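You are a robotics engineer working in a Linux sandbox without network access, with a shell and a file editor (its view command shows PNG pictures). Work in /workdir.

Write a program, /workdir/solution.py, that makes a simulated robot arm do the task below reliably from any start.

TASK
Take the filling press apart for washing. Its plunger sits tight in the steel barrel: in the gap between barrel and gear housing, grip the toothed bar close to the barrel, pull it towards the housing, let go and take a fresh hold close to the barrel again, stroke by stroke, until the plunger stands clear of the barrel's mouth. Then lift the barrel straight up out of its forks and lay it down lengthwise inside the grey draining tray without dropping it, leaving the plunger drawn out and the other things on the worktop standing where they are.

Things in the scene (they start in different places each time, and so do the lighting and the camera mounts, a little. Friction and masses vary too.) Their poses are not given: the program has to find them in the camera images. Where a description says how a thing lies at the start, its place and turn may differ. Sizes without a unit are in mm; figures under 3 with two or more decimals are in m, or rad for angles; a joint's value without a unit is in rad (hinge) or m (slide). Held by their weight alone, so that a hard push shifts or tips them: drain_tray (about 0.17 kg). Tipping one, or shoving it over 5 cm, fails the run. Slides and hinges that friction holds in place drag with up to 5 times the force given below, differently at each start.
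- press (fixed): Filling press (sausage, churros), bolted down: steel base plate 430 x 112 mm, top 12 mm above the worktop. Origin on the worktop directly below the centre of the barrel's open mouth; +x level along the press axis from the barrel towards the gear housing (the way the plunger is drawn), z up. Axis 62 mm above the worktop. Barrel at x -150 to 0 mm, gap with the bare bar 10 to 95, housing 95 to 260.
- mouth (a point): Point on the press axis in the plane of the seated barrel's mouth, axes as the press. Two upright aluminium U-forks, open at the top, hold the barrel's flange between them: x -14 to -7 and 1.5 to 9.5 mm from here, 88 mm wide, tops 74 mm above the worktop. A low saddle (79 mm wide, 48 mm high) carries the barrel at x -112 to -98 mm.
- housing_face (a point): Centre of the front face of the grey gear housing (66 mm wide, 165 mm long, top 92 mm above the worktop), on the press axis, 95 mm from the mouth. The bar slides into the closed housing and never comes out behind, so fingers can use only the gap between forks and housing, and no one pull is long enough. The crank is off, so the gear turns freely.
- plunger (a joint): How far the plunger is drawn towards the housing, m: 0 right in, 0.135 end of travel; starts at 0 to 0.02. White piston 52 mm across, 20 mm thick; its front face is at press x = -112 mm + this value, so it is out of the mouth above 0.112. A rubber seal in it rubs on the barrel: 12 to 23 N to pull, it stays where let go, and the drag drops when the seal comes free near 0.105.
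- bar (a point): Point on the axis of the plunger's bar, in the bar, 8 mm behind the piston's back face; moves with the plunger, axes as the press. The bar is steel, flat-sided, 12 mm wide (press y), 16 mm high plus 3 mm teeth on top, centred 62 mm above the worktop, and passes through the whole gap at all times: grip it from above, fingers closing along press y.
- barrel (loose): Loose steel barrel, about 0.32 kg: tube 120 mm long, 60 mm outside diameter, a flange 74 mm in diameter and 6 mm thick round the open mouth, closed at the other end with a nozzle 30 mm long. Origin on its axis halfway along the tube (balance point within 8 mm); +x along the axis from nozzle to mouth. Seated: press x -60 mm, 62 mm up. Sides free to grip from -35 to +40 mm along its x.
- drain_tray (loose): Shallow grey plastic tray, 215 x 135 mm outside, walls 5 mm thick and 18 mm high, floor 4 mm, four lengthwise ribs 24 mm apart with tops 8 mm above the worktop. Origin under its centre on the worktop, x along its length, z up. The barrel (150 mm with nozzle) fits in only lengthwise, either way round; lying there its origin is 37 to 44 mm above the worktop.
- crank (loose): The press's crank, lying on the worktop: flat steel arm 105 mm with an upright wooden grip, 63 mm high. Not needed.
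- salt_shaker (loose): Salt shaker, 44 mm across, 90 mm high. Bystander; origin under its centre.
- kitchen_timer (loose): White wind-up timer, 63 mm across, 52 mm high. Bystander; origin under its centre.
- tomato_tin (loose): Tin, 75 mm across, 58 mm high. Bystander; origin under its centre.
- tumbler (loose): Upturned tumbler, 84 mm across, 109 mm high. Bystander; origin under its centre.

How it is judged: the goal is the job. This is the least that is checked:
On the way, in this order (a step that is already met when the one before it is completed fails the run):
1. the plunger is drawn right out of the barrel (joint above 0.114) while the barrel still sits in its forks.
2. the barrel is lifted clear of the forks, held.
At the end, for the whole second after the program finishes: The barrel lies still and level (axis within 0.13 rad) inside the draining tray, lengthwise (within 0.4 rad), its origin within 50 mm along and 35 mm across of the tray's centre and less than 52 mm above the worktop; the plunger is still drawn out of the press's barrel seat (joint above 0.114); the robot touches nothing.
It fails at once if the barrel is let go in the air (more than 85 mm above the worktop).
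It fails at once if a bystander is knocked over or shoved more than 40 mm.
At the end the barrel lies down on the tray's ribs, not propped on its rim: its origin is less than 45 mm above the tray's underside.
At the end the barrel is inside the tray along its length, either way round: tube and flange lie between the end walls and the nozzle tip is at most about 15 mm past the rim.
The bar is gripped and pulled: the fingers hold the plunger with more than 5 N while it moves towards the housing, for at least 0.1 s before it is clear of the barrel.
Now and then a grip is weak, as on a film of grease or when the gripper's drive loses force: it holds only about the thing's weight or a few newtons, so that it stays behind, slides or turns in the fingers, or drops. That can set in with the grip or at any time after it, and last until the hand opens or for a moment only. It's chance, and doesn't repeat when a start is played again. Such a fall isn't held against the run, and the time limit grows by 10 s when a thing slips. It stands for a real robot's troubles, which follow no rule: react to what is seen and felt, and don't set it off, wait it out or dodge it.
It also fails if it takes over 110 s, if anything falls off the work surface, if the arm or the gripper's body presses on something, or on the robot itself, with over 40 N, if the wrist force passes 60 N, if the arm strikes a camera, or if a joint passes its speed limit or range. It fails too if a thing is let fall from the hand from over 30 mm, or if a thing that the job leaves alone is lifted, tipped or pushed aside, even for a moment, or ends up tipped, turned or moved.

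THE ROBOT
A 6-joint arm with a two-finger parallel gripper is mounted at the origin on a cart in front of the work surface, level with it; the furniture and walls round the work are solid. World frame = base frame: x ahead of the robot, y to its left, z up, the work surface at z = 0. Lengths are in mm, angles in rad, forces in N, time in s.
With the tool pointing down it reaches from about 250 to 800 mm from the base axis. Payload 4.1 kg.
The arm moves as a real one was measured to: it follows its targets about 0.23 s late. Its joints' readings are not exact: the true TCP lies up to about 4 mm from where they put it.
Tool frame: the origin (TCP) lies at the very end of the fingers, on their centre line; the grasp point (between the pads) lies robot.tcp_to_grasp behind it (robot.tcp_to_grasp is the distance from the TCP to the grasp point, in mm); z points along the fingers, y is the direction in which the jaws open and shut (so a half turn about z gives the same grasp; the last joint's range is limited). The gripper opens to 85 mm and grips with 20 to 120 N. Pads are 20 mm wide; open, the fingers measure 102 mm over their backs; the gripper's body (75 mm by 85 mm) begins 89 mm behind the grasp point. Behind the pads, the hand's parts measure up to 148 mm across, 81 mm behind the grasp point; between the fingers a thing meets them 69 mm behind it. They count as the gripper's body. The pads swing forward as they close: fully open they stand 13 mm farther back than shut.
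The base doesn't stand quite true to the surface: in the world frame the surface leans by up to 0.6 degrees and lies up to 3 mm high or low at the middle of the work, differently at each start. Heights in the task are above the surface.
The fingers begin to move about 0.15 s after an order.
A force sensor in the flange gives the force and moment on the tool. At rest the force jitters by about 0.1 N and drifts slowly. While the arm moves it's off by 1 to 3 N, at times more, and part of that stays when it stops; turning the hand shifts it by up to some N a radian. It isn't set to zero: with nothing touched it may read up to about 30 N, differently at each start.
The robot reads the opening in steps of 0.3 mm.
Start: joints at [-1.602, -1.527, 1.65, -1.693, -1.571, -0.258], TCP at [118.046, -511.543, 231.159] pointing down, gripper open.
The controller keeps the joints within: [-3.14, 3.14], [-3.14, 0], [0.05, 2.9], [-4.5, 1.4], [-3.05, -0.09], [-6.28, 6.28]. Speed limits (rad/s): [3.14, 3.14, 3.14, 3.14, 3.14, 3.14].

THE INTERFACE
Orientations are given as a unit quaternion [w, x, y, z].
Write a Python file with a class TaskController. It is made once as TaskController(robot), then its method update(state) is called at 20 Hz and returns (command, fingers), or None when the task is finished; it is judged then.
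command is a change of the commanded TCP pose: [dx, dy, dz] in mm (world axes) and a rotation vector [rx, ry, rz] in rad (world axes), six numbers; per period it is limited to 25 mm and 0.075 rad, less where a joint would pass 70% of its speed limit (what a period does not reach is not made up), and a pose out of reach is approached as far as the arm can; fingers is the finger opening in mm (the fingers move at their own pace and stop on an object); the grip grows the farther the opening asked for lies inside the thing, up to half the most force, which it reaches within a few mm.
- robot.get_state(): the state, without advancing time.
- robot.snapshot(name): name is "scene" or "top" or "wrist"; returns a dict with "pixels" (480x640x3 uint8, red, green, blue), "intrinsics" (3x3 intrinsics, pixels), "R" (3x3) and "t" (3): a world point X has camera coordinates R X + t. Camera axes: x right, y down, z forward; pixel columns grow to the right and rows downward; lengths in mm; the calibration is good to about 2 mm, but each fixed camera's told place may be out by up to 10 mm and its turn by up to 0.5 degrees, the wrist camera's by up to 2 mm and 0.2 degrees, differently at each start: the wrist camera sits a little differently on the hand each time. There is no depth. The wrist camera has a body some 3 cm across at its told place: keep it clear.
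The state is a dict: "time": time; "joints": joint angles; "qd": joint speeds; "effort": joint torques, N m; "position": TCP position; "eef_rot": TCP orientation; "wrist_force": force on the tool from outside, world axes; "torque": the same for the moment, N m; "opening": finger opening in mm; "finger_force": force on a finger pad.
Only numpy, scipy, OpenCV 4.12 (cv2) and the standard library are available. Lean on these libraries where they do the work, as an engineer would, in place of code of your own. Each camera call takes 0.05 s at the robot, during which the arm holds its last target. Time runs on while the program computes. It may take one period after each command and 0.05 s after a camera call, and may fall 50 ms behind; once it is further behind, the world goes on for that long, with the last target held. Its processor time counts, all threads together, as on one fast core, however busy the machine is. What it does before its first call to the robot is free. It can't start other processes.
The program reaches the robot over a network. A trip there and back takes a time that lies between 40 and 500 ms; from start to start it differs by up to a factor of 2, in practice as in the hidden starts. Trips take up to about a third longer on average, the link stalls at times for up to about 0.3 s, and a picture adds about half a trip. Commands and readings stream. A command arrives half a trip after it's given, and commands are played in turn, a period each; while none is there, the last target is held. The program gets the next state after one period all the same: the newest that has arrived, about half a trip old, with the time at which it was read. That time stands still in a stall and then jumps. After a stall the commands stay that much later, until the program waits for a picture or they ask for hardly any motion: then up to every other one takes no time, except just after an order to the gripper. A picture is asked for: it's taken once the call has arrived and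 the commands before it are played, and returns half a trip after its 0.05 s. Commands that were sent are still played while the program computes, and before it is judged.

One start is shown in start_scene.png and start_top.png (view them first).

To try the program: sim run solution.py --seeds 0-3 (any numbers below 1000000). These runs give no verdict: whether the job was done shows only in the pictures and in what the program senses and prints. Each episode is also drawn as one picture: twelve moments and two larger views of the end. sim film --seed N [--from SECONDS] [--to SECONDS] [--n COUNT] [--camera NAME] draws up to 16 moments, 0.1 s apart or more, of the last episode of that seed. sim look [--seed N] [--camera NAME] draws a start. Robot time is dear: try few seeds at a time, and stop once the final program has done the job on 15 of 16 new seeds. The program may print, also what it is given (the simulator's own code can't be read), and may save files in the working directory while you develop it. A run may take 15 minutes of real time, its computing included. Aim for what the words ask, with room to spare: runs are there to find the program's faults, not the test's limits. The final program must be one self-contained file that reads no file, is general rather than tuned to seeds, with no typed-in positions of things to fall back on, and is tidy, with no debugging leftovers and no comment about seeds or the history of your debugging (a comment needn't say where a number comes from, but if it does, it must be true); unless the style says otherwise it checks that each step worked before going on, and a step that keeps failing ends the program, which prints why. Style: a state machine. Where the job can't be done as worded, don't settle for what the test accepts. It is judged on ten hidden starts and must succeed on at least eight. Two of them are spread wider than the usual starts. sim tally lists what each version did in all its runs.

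View /workdir/start_scene.png

View /workdir/start_top.png

```bash
cd /workdir; ls -la; sim --help; sim run --help; sim look --help; sim film --help; nproc; python3 -V
```

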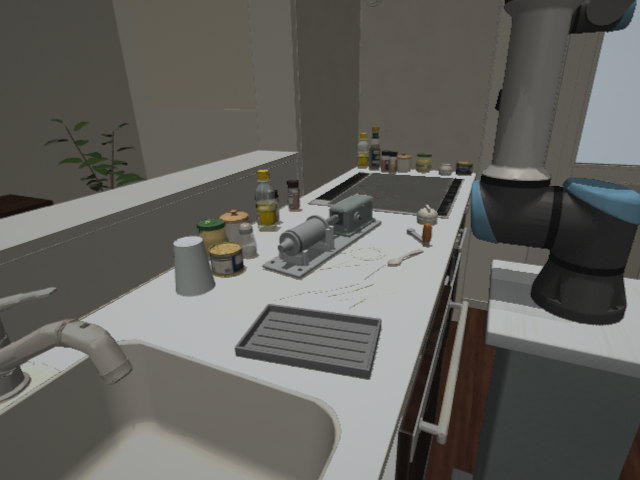

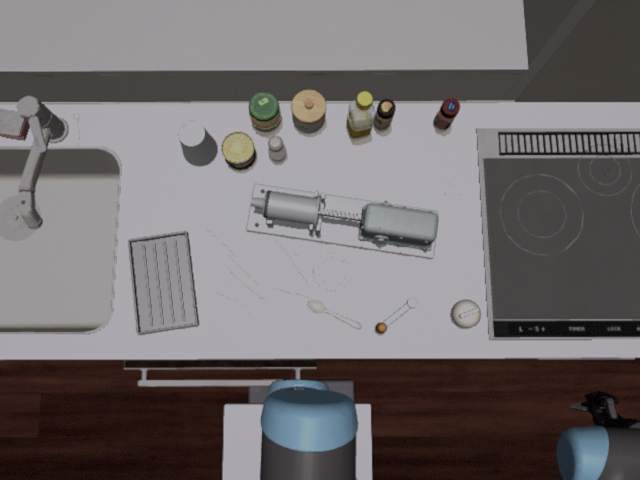

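```text
total 708
drwxr-xr-x  3 agent agent   4096 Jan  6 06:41 .
drwxr-xr-x 23 root  root    4096 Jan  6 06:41 ..
drwxr-xr-x  2 agent agent   4096 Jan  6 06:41 pics
-rw-r--r--  1 agent agent 324751 Jan  1  1970 start_scene.png
-rw-r--r--  1 agent agent 382741 Jan  1  1970 start_top.png
usage: sim [-h] {run,look,film,tally} ...

positional arguments:
  {run,look,film,tally}

options:
  -h, --help            show this help message and exit
usage: sim run [-h] [--seeds SEEDS] [--film] program

positional arguments:
  program

options:
  -h, --help     show this help message and exit
  --seeds SEEDS
  --film
usage: sim look [-h] [--seed SEED] [--camera CAMERA]

options:
  -h, --help       show this help message and exit
  --seed SEED
  --camera CAMERA
usage: sim film [-h] [--seed SEED] [--from START] [--to STOP] [--n N]
                [--camera CAMERA]

options:
  -h, --help       show this help message and exit
  --seed SEED
  --from START
  --to STOP
  --n N
  --camera CAMERA
4
Python 3.13.15
```

```bash
cd /workdir; for s in 0 1 2 3 4 5 6 7; do sim look --seed $s --camera top; done; sim look --seed 0 --camera wrist; ls pics; sim tally
```

```text
picture: /workdir/pics/look_1.png
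picture: /workdir/pics/look_2.png
picture: /workdir/pics/look_3.png
picture: /workdir/pics/look_4.png
picture: /workdir/pics/look_5.png
picture: /workdir/pics/look_6.png
picture: /workdir/pics/look_7.png
picture: /workdir/pics/look_8.png
picture: /workdir/pics/look_9.png
look_1.png
look_2.png
look_3.png
look_4.png
look_5.png
look_6.png
look_7.png
look_8.png
look_9.png
no runs yet
```

```bash
cd /workdir; python3 -c "
import cv2,numpy as np
im=[cv2.imread(f'pics/look_{i}.png') for i in range(1,10)]
print([i.shape for i in im])
cv2.imwrite('m.png',np.vstack([np.hstack(im[i:i+3]) for i in (0,3,6)]))"
```

View /workdir/m.png

```text
[(480, 640, 3), (480, 640, 3), (480, 640, 3), (480, 640, 3), (480, 640, 3), (480, 640, 3), (480, 640, 3), (480, 640, 3), (480, 640, 3)]
```

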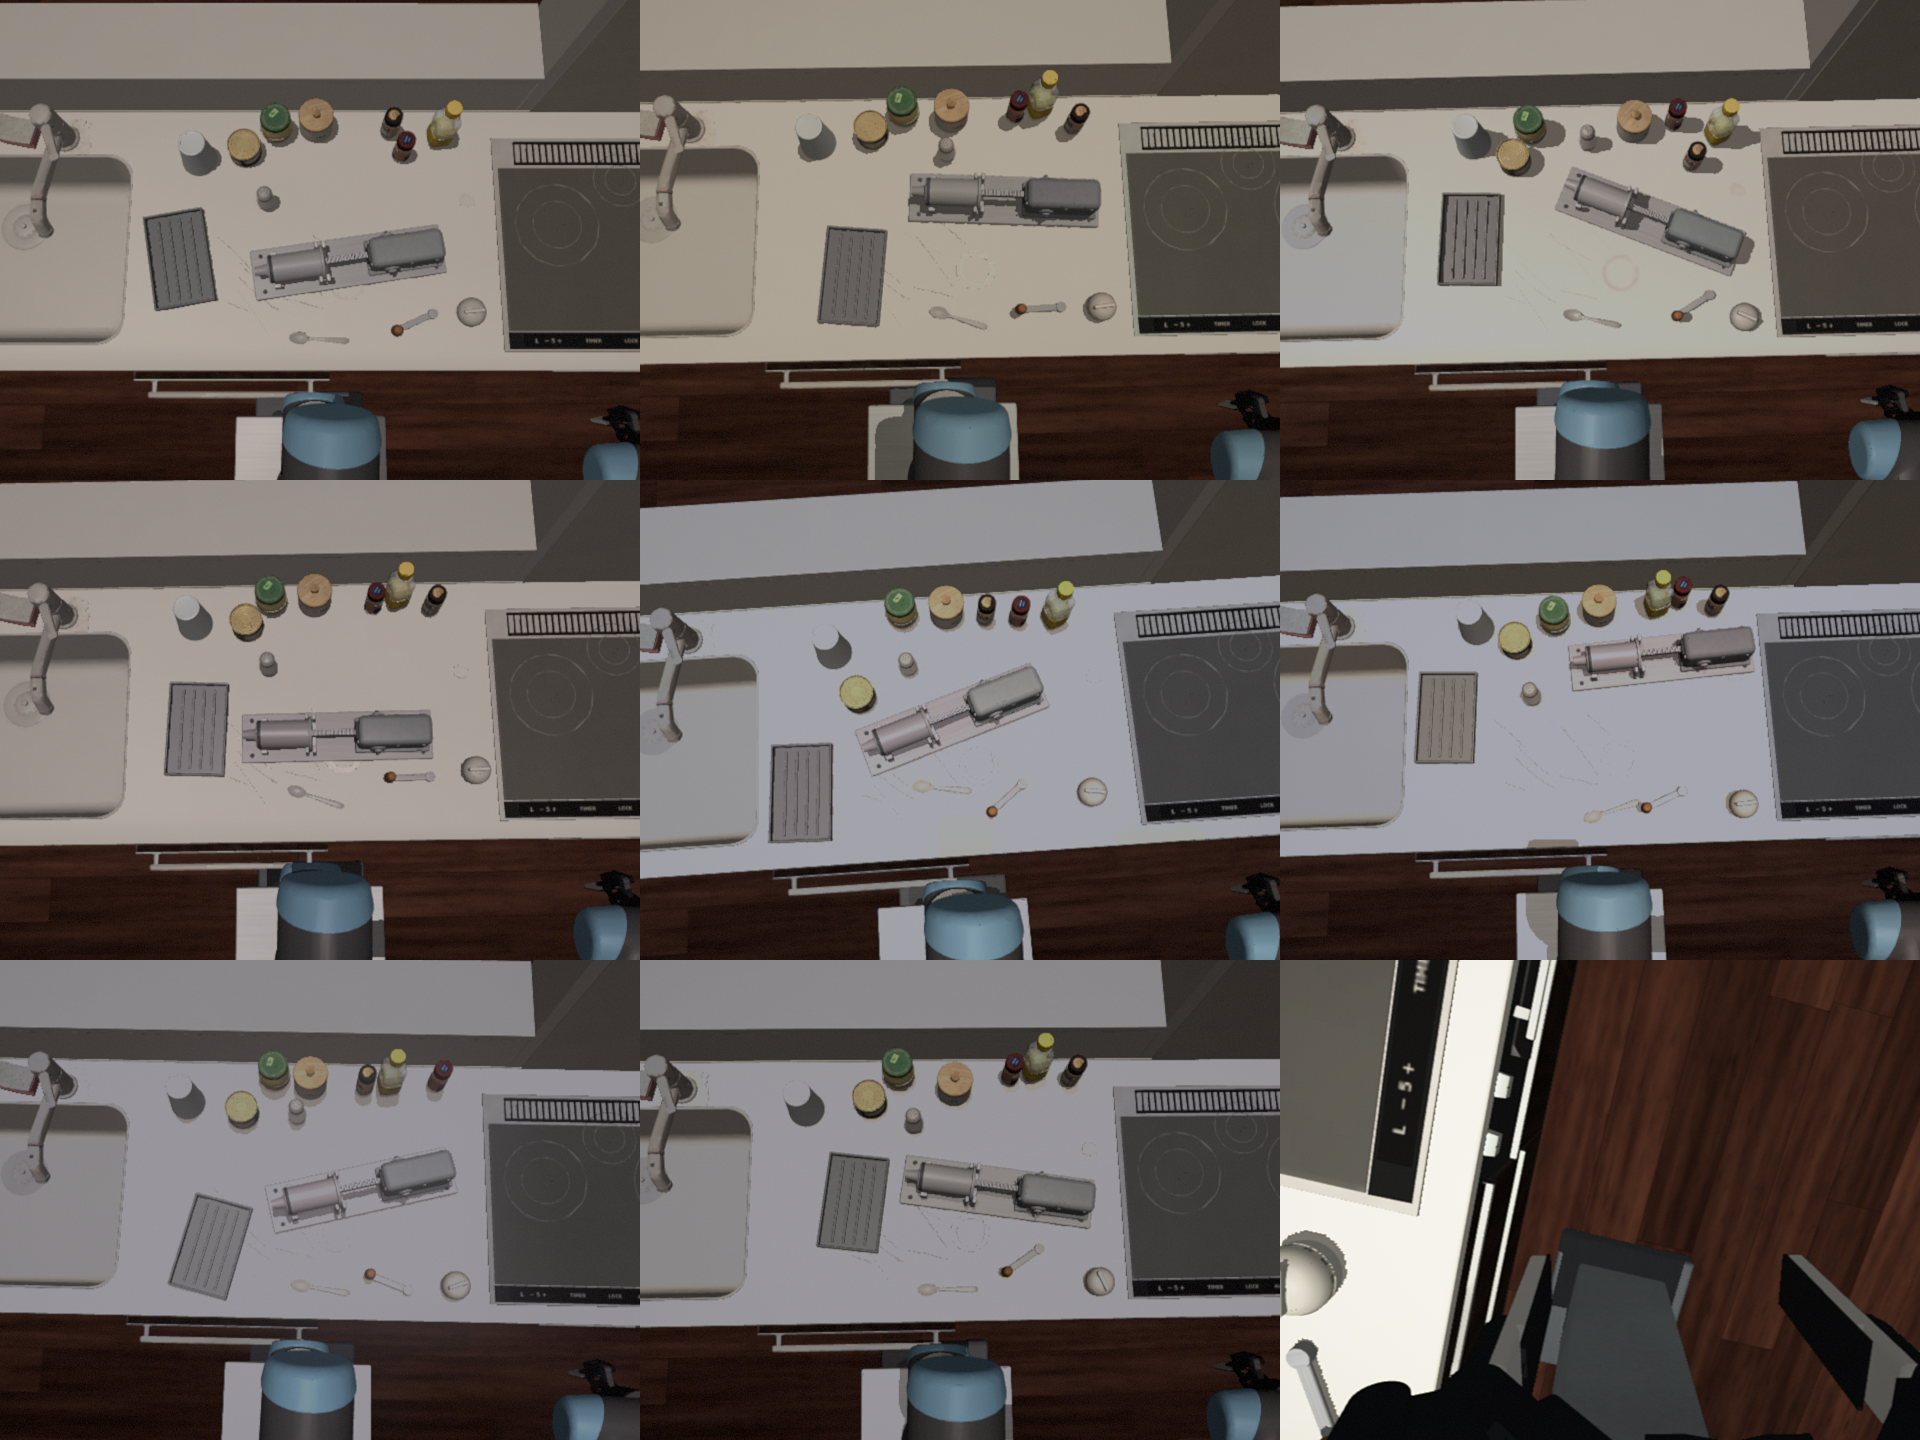

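```bash
cd /workdir; mkdir -p d; cat > probe0.py <<'E'
import numpy as np, pickle, time
np.set_printoptions(precision=3,suppress=True)
class TaskController:
    def __init__(s,robot):
        s.r=robot; print(robot.tcp_to_grasp, [a for a in dir(robot) if a[0]!='_'])
    def update(s,st):
        print(st)
        for n in ('top','scene','wrist'):
            d=s.r.snapshot(n); print(n,{k:v for k,v in d.items() if k!='pixels'}, -d['R'].T@d['t'], s.r.get_state()['time'])
        return None
E
sim run probe0.py --seeds 0
```

```text
seed 0: ran (2.52 s)
  peaks (forces smoothed over 0.04 s; joint_speed as a share of its limit): {'wrist_N': 0.03, 'joint_speed': 0.0}
  printed:
    18.8 ['MotionError', 'get_state', 'snapshot', 'tcp_to_grasp']
    {'time': 0.0, 'joints': array([-1.602, -1.527,  1.65 , -1.693, -1.571, -0.258]), 'qd': array([ 0.001, -0.   , -0.001, -0.001, -0.001, -0.   ]), 'effort': array([ -0.072, -24.81 , -22.975,  -2.526,   0.001,   0.002]), 'position': array([ 118.042, -511.538,  231.155]), 'eef_rot': array([-0.   ,  0.783, -0.623, -0.   ]), 'wrist_force': array([  4.018,   7.013, -11.701]), 'torque': array([ 0.243, -0.025,  0.069]), 'finger_force': 0.0, 'opening': 85.28}
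    top {'intrinsics': array([[607.538,   0.   , 307.224],
           [  0.   , 607.538, 235.873],
           [  0.   ,   0.   ,   1.   ]]), 'R': array([[-0.007, -1.   , -0.005],
           [-0.979,  0.008, -0.205],
           [ 0.205,  0.003, -0.979]]), 't': array([   9.774,  539.165, 1274.666])} [ 266.612    1.274 1358.118] 0.2667
    scene {'intrinsics': array([[376.293,   0.   , 320.086],
           [  0.   , 376.293, 239.29 ],
           [  0.   ,   0.   ,   1.   ]]), 'R': array([[-0.922, -0.387, -0.025],
           [-0.111,  0.324, -0.939],
           [ 0.371, -0.863, -0.342]]), 't': array([451.776, 126.008, 696.285])} [171.875 734.886 367.688] 0.6917
    wrist {'intrinsics': array([[504.145,   0.   , 325.11 ],
           [  0.   , 504.145, 238.454],
           [  0.   ,   0.   ,   1.   ]]), 'R': array([[-0.974, -0.225,  0.001],
           [-0.217,  0.943,  0.251],
           [-0.058,  0.245, -0.968]]), 't': array([ 21.315, 473.657, 557.194])} [ 155.95  -578.229  420.24 ] 1.1083
1 run
```

```bash
cd /workdir; cat > probe1.py <<'E'
import numpy as np, pickle, time
from scipy.spatial.transform import Rotation as Ro
np.set_printoptions(precision=2,suppress=True)
def down(yaw): return Ro.from_euler('z',yaw)*Ro.from_euler('x',np.pi)
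class TaskController:
    def __init__(s,robot):
        s.r=robot; s.g=None; s.pics=[]; s.f=85
    def snap(s,n):
        d=s.r.snapshot(n); d['name']=n; d['st']=s.st; s.pics.append(d)
    def move(s,p,R,v=300):
        p=np.array(p,float); dp=p-s.p; dr=(R*s.R.inv()).as_rotvec()
        n=int(max(np.linalg.norm(dp)/v,np.linalg.norm(dr)/0.9,.3)*1.5/.05)+1
        u=np.diff((1-np.cos(np.linspace(0,np.pi,n+1)))/2)
        for k in u: yield np.r_[dp*k,dr*k]
        s.p=p;s.R=R
        t=s.st['time']
        for i in range(24):
            yield np.zeros(6)
            if len(s.pics)<3: print(round(s.st['time']-t,2),s.st['position']-p,abs(s.st['qd']).max(),s.st['wrist_force'])
    def run(s):
        s.p=s.st['position'].copy(); s.R=Ro.from_quat(s.st['eef_rot'],scalar_first=True)
        s.snap('top'); s.snap('scene')
        yield from s.move([400,-300,260],down(-np.pi/2))
        for p,y in (([500,-10,220],-1.45),([500,50,130],-1.45),([500,0,130],-1.45),([440,310,200],-1.45),([440,310,130],0.15)):
            yield from s.move(p,down(y)); s.snap('wrist'); print(s.st['joints'])
        s.snap('top')
        pickle.dump(s.pics,open('d/p1.pkl','wb'))
    def update(s,st):
        s.st=st
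        if s.g is None: s.g=s.run()
        c=next(s.g,None)
        return None if c is None else (c,s.f)
E
sim run probe1.py --seeds 0; python3 -c "
import pickle,cv2,numpy as np
P=pickle.load(open('d/p1.pkl','rb'))
im=[p['pixels'][...,::-1] for p in P[2:]]
cv2.imwrite('m.png',np.vstack([np.hstack(im[i:i+3]) for i in (0,3)]))"
```

View /workdir/m.png

```text
seed 0: ran (20.66 s)
  peaks (forces smoothed over 0.04 s; joint_speed as a share of its limit): {'wrist_N': 1.18, 'joint_speed': 0.29}
  printed:
    0.06 [-37.85 -29.48  -3.86] 0.4535164486633297 [  5.36   6.46 -11.5 ]
    0.11 [-31.57 -24.59  -3.25] 0.425932945679509 [  5.49   6.41 -12.38]
    0.14 [-27.57 -21.49  -2.81] 0.40576924451385277 [  5.32   6.78 -12.09]
    0.16 [-25.65 -20.01  -2.63] 0.3939242740759924 [  5.62   7.38 -12.26]
    0.21 [-20.2  -15.81  -2.06] 0.35647297994326854 [  5.67   6.97 -13.07]
    0.28 [-13.17 -10.36  -1.27] 0.28503202336995165 [  6.16   6.59 -12.55]
    0.33 [-9.42 -7.44 -0.92] 0.22791750216270032 [  5.77   5.96 -11.88]
    0.4 [-5.74 -4.55 -0.58] 0.15347522302162633 [  6.54   7.15 -12.2 ]
    0.44 [-4.13 -3.29 -0.4 ] 0.11517827878504129 [  6.1    7.02 -11.52]
    0.48 [-2.93 -2.35 -0.3 ] 0.08577380905187806 [  5.84   6.48 -12.15]
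    0.53 [-1.93 -1.58 -0.2 ] 0.057621291152746 [  6.5    6.78 -12.34]
    0.6 [-1.11 -0.9  -0.11] 0.03410728726076085 [  6.54   6.72 -12.67]
    0.65 [-0.72 -0.59 -0.08] 0.02193339170630303 [  6.08   6.47 -12.82]
    0.66 [-0.67 -0.54 -0.06] 0.02211661789099105 [  6.1    6.39 -12.65]
    0.71 [-0.44 -0.36 -0.04] 0.014057530490513212 [  6.17   6.11 -12.19]
    0.8 [-0.2  -0.17 -0.02] 0.006238114887407695 [  5.97   6.22 -12.19]
    0.85 [-0.12 -0.11 -0.01] 0.003249475301346838 [  5.76   6.05 -12.04]
    0.86 [-0.11 -0.1  -0.02] 0.004174767921501809 [  5.76   6.19 -12.15]
    0.91 [-0.08 -0.07 -0.01] 0.002653110703505144 [  5.83   6.24 -12.17]
    0.98 [-0.04 -0.03 -0.01] 0.001048256337377 [  5.7    6.55 -12.02]
    1.03 [-0.02 -0.02 -0.01] 0.002025770309527388 [  5.7    6.38 -12.  ]
    1.08 [-0.01 -0.02  0.02] 0.0011909821480893391 [  5.47   6.48 -12.15]
    1.13 [ 0. -0.  0.] 0.0007875364413358647 [  5.57   6.51 -12.08]
    1.18 [-0.01 -0.02  0.01] 0.0011111621244202547 [  5.56   6.5  -12.16]
    0.05 [-21.91 -67.57   9.3 ] 0.5198022312192146 [  5.52   6.82 -12.36]
    0.12 [-16.98 -52.83   7.29] 0.4723300353695059 [  4.86   7.28 -11.3 ]
    0.17 [-13.65 -42.76   5.88] 0.4285867364353571 [  4.45   7.66 -12.57]
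    0.21 [-11.14 -35.14   4.84] 0.38716011839284714 [  4.48   7.29 -11.66]
    0.26 [ -8.49 -26.97   3.72] 0.3361279508874831 [  4.37   6.96 -12.47]
    0.32 [ -5.9  -18.92   2.6 ] 0.2712279095415906 [  4.7    7.66 -11.56]
    0.37 [ -4.16 -13.44   1.85] 0.21210527563448814 [  4.5    8.03 -11.79]
    0.38 [ -3.92 -12.66   1.74] 0.20315944160703334 [  4.01   7.77 -11.84]
    0.42 [-2.67 -8.68  1.24] 0.14688932291643783 [  5.76   7.19 -11.58]
    0.48 [-1.8  -5.84  0.81] 0.10404680713040636 [  5.5    6.54 -12.22]
    0.58 [-0.74 -2.39  0.33] 0.04299397709721293 [  4.52   7.27 -12.25]
    0.62 [-0.52 -1.68  0.23] 0.03034127789174538 [  4.95   7.3  -11.95]
    0.67 [-0.33 -1.11  0.13] 0.019819678116545593 [  5.03   6.76 -12.05]
    0.71 [-0.25 -0.81  0.1 ] 0.016351874114641916 [  5.13   6.75 -12.26]
    0.76 [-0.16 -0.54  0.07] 0.010370740982164561 [  5.12   7.06 -11.96]
    0.83 [-0.09 -0.27  0.03] 0.006124200800368008 [  4.69   7.12 -12.19]
    0.88 [-0.05 -0.18  0.01] 0.004687137680608012 [  4.73   7.17 -12.42]
    0.92 [-0.04 -0.13  0.  ] 0.002299747828046921 [  4.59   7.23 -12.28]
    0.98 [-0.03 -0.09  0.01] 0.0015644455152583195 [  4.78   6.99 -12.4 ]
    1.02 [-0.01 -0.05 -0.01] 0.001874205292833426 [  4.83   7.09 -12.48]
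    1.07 [-0.01 -0.04  0.  ] 0.00089645614874007 [  4.73   7.1  -12.56]
    1.12 [-0.   -0.03  0.  ] 0.0010398389029667183 [  4.9    7.11 -12.52]
    1.17 [-0.   -0.01  0.01] 0.0012514217915666937 [  4.94   7.18 -12.46]
    1.23 [ 0.   -0.02  0.  ] 0.00065149229584682 [  4.78   7.15 -12.27]
    [-0.29 -1.58  1.74 -1.72 -1.57  1.16]
    [-0.17 -1.52  1.91 -1.96 -1.57  1.28]
    [-0.27 -1.53  1.92 -1.96 -1.57  1.18]
    [ 0.36 -1.48  1.68 -1.77 -1.57  1.81]
    [ 0.36 -1.44  1.82 -1.95 -1.57  0.21]
seed 0 drawn, picture: /workdir/pics/film_2_0.png
1 run
```

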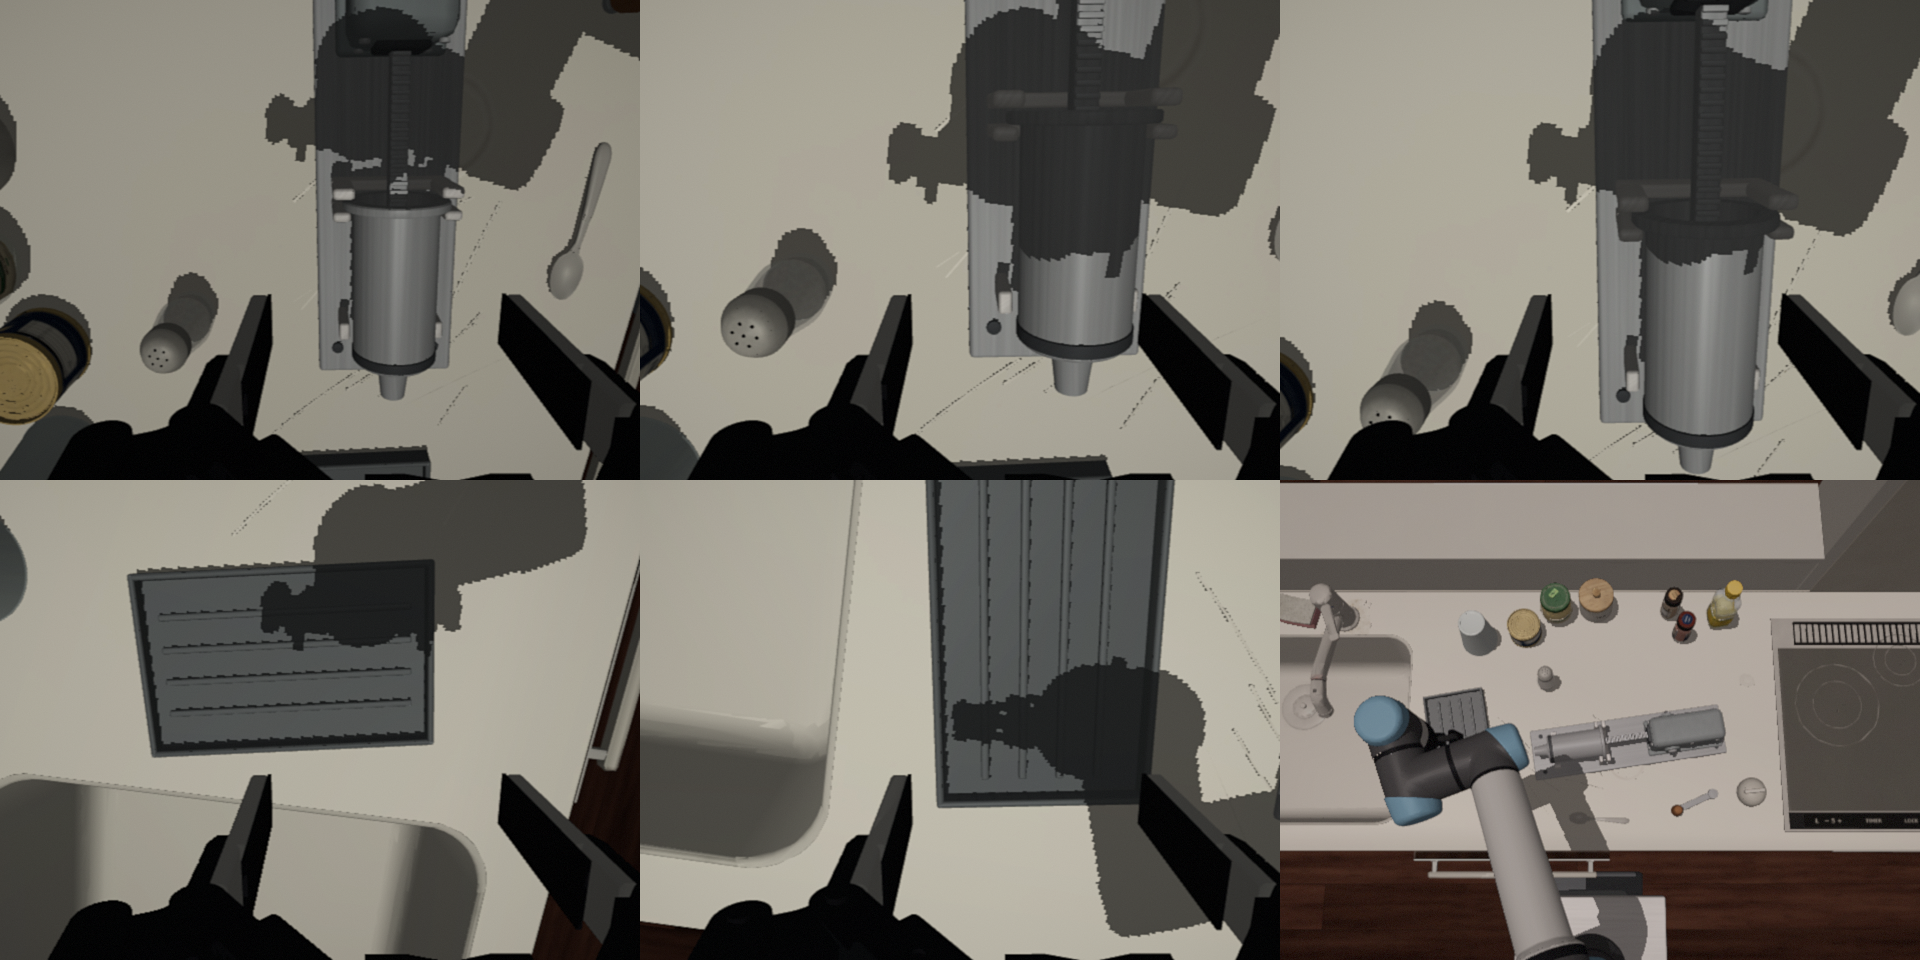

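```bash
cd /workdir; python3 -c "
import pickle,cv2,numpy as np
P=pickle.load(open('d/p1.pkl','rb'))
def lg(p): return np.clip((np.log(p['pixels'][...,::-1]+4.)-np.log(15))/(np.log(220)-np.log(15))*255,0,255).astype('u1')
a=[cv2.resize(lg(P[i])[0:480,280:560],None,fx=2.4,fy=2.4,interpolation=cv2.INTER_CUBIC) for i in (2,3,4)]
cv2.imwrite('m.png',np.hstack(a))
cv2.imwrite('m2.png',cv2.resize(P[0]['pixels'][180:340,130:480,::-1],None,fx=5,fy=5,interpolation=cv2.INTER_CUBIC))
"
```

View /workdir/m.png

View /workdir/m2.png

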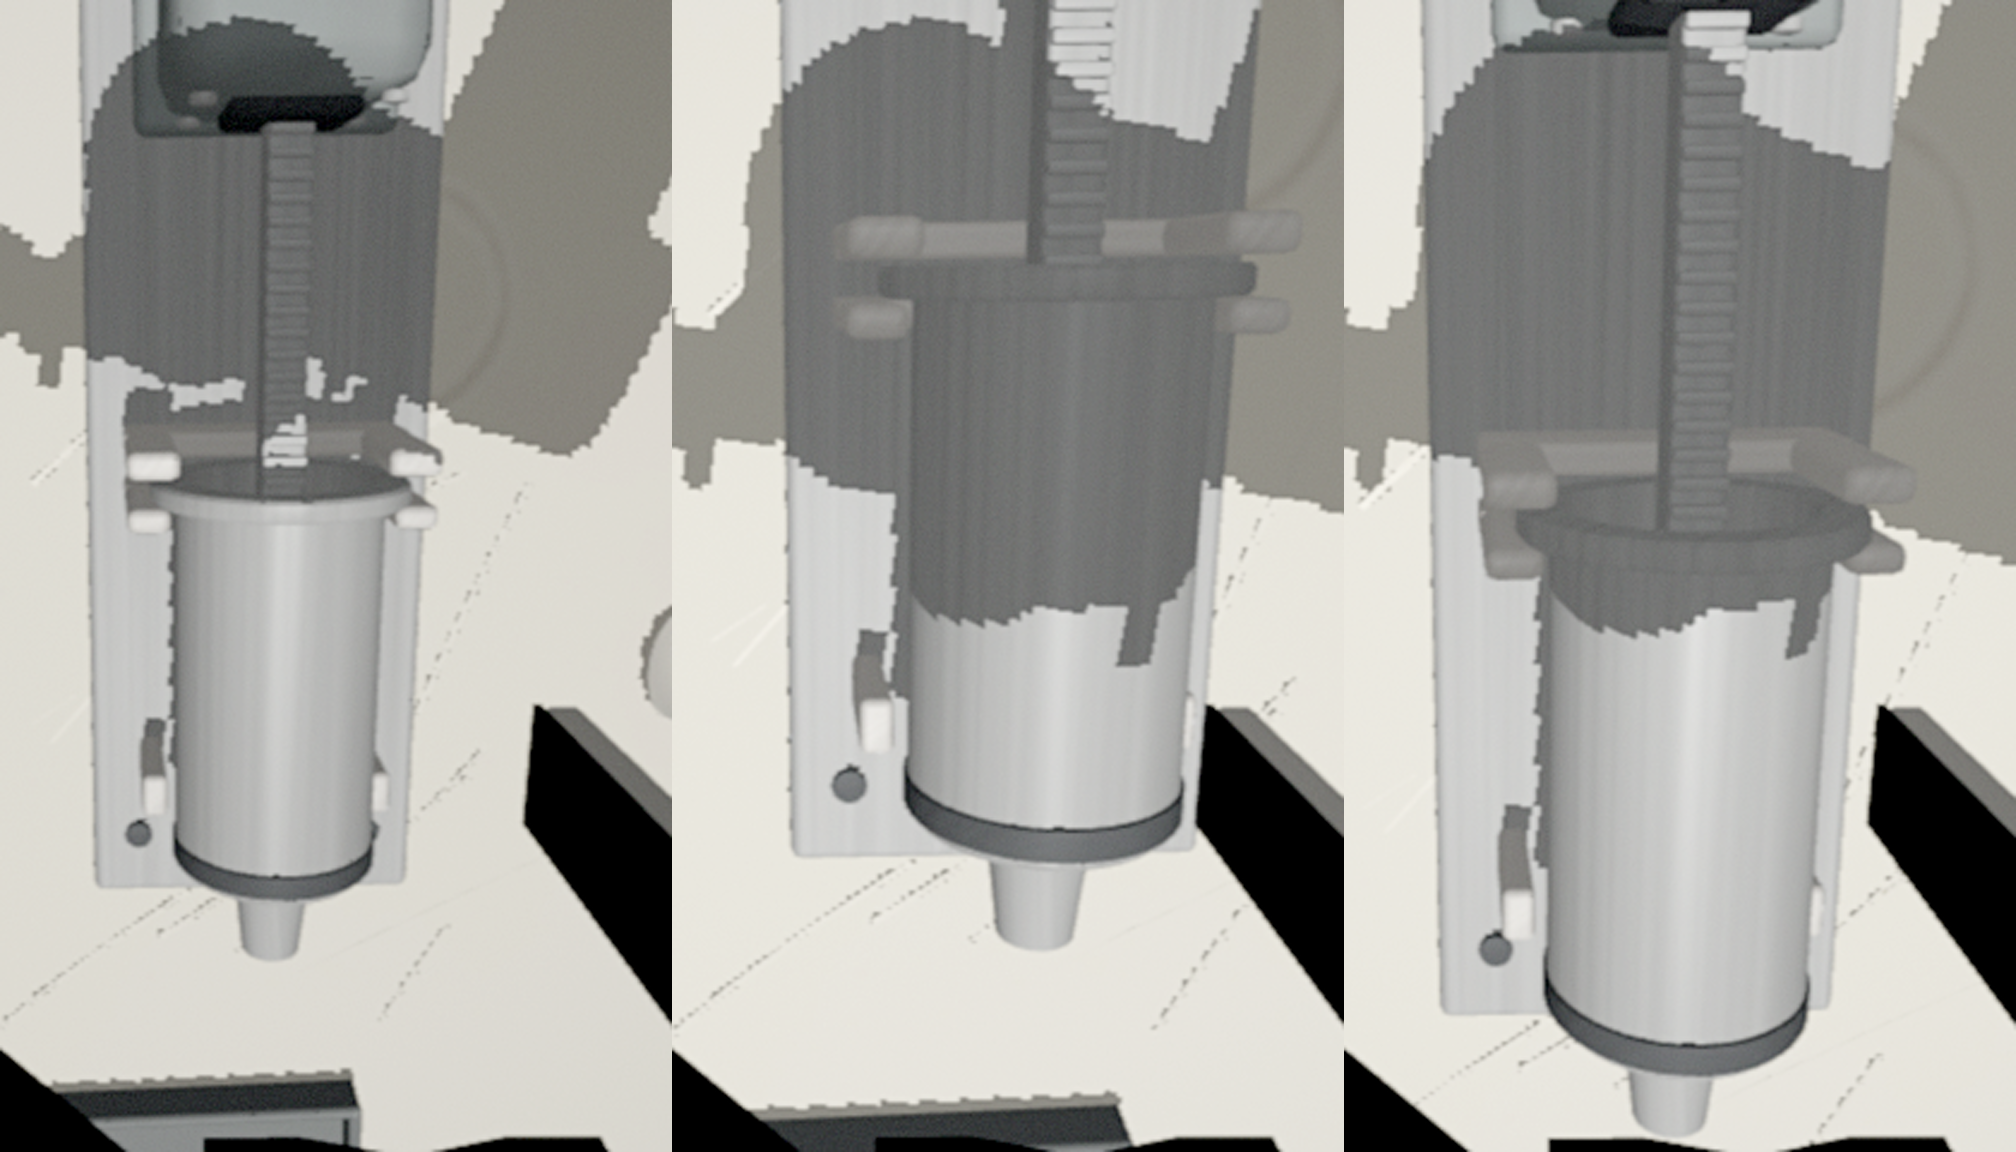

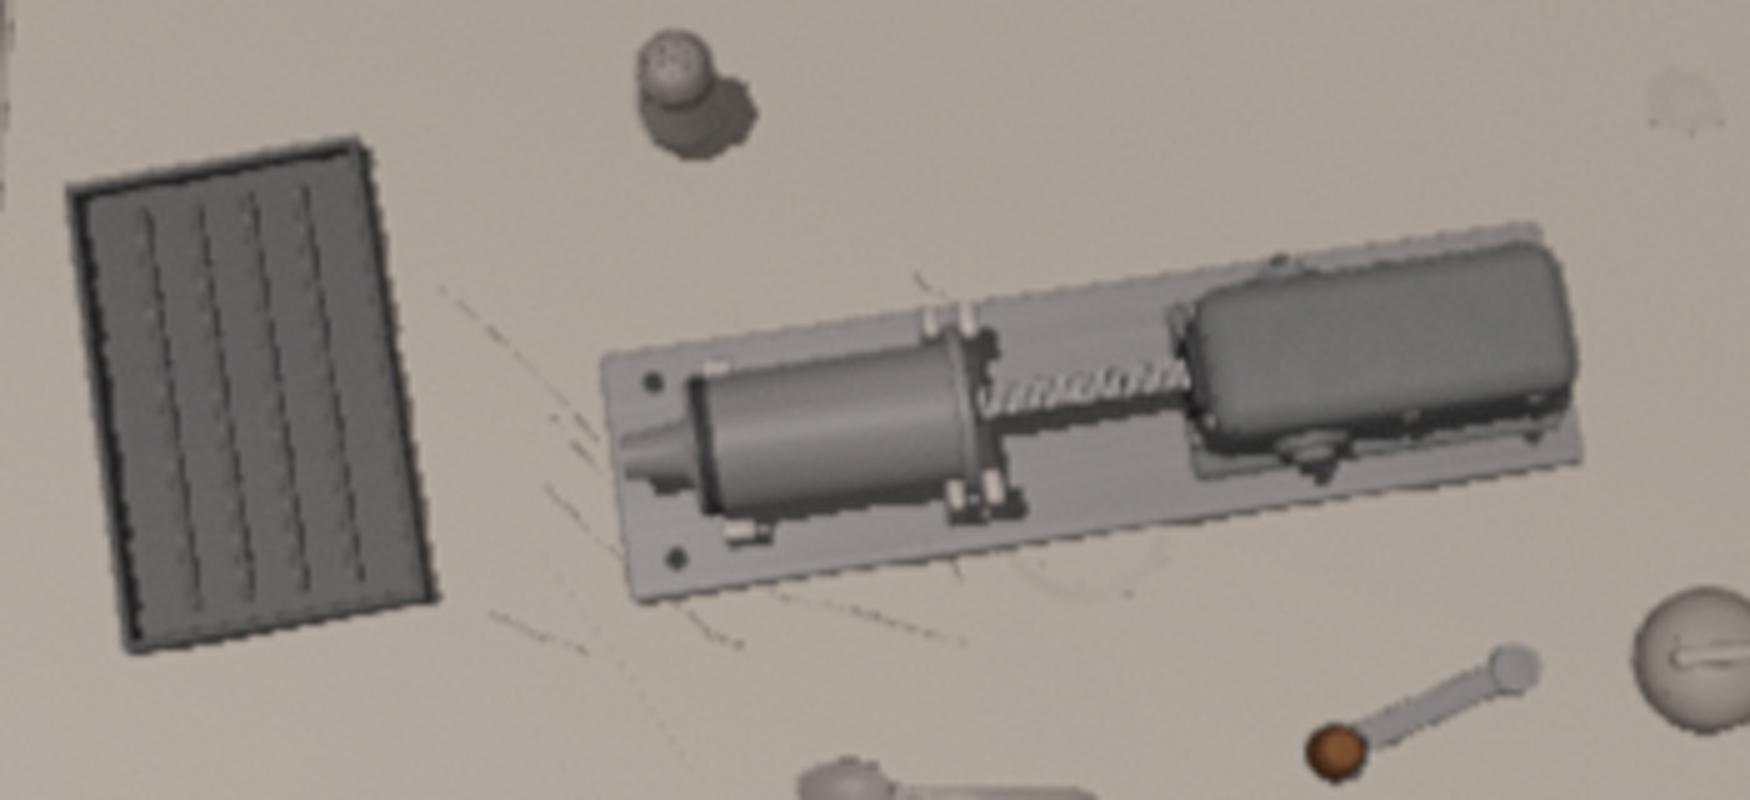

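```bash
cd /workdir; cat > meas.py <<'E'
import pickle,cv2,numpy as np
from scipy.optimize import least_squares
np.set_printoptions(precision=1,suppress=True)
P=pickle.load(open('d/p1.pkl','rb'))
def px(i,u,v): return np.array([(u-672*(i-2)+.5)/2.4-.5+280,(v+.5)/2.4-.5])
def tri(obs):
    def f(X):
        r=[]
        for i,(u,v) in zip((2,3,4),obs):
            c=P[i]['intrinsics']@(P[i]['R']@X+P[i]['t']); r+=list(c[:2]/c[2]-px(i,u,v))
        return r
    s=least_squares(f,[500,0,50]); return s.x,abs(s.fun).max()
pts=dict(bolt=[(138,833),(849,785),(1495,949)],cornerL=[(96,887),(792,856),(1443,1013)],cornerR=[(405,881),(1195,850),(1829,1007)],
 fL=[(153,466),(884,235),(1523,490)],fR=[(415,463),(1264,231),(1878,484)],f2L=[(149,520),(878,319),(1518,560)],f2R=[(416,516),(1259,314),(1875,556)],
 ring1=[(276,877),(1057,829),(1688,1045)],ring2=[(276,895),(1057,860),(1688,1073)],tip=[(270,960),(1035,948),(1670,1136)])
X={k:tri(v) for k,v in pts.items()}
a=X['fL'][0]-X['fR'][0]; ey=a/np.linalg.norm(a); ey[2]=0; ex=np.cross(ey,[0,0,1]); o=(X['fL'][0]+X['fR'][0])/2-5.5*ex;o[2]-=74
print(o,np.arctan2(ex[1],ex[0]))
R=np.c_[ex,ey,[0,0,1]]
for k,(x,e) in X.items(): print(k,R.T@(x-o),e)
def bp(i,uv,z):
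    d=P[i];C=-d['R'].T@d['t'];r=d['R'].T@np.linalg.solve(d['intrinsics'],np.r_[uv,1]);return R.T@(C+r*(z+o[2]-C[2])/r[2]-o)
print('foot',bp(2,px(2,135,136),12),bp(2,px(2,396,133),12),bp(4,px(4,1494,52),12),bp(4,px(4,1841,47),12))
for n,(u,v),z in (('pl',(603,356),12),('pl',(640,602),6),('pl',(1538,222),12),('pl',(1583,460),6),('bolt',(653,383),13),('bolt',(676,558),13),('h',(1200,295),85),('h',(1572,385),85)):
    print(n,bp(0,[(u+.5)/5-.5+130,(v+.5)/5-.5+180],z))
E
python3 meas.py
```

```text
[474.6 -26.5   4.4] -1.4374107816828512
bolt [-135.4   39.8   14.7] 0.5325070697548995
cornerL [-158.8   55.     9.9] 0.3927336117693585
cornerR [-157.9  -56.1   10.6] 0.4521385343998645
fL [ 5.5 36.2 74.2] 0.6537520241365655
fR [  5.5 -36.2  73.8] 0.9107376699076895
f2L [-10.5  36.9  69. ] 0.8998519276576076
f2R [-10.3 -38.   70.2] 0.8033202681577905
ring1 [-109.5    2.3   93.7] 0.520739694017891
ring2 [-115.4    2.3   94.8] 0.8614433563018906
tip [-149.7    0.7   72.2] 0.27635394274540204
foot [97.2 39.4 12. ] [ 97.  -40.5  12. ] [97.3 39.2 12. ] [ 97.4 -41.4  12. ]
pl [-153.8   60.7   12. ]
pl [-151.4  -50.6    6. ]
pl [272.8  62.1  12. ]
pl [274.2 -47.    6. ]
bolt [-133.    45.1   13. ]
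bolt [-132.7  -34.3   13. ]
h [106.7  36.7  85. ]
h [256.2 -23.9  85. ]
```

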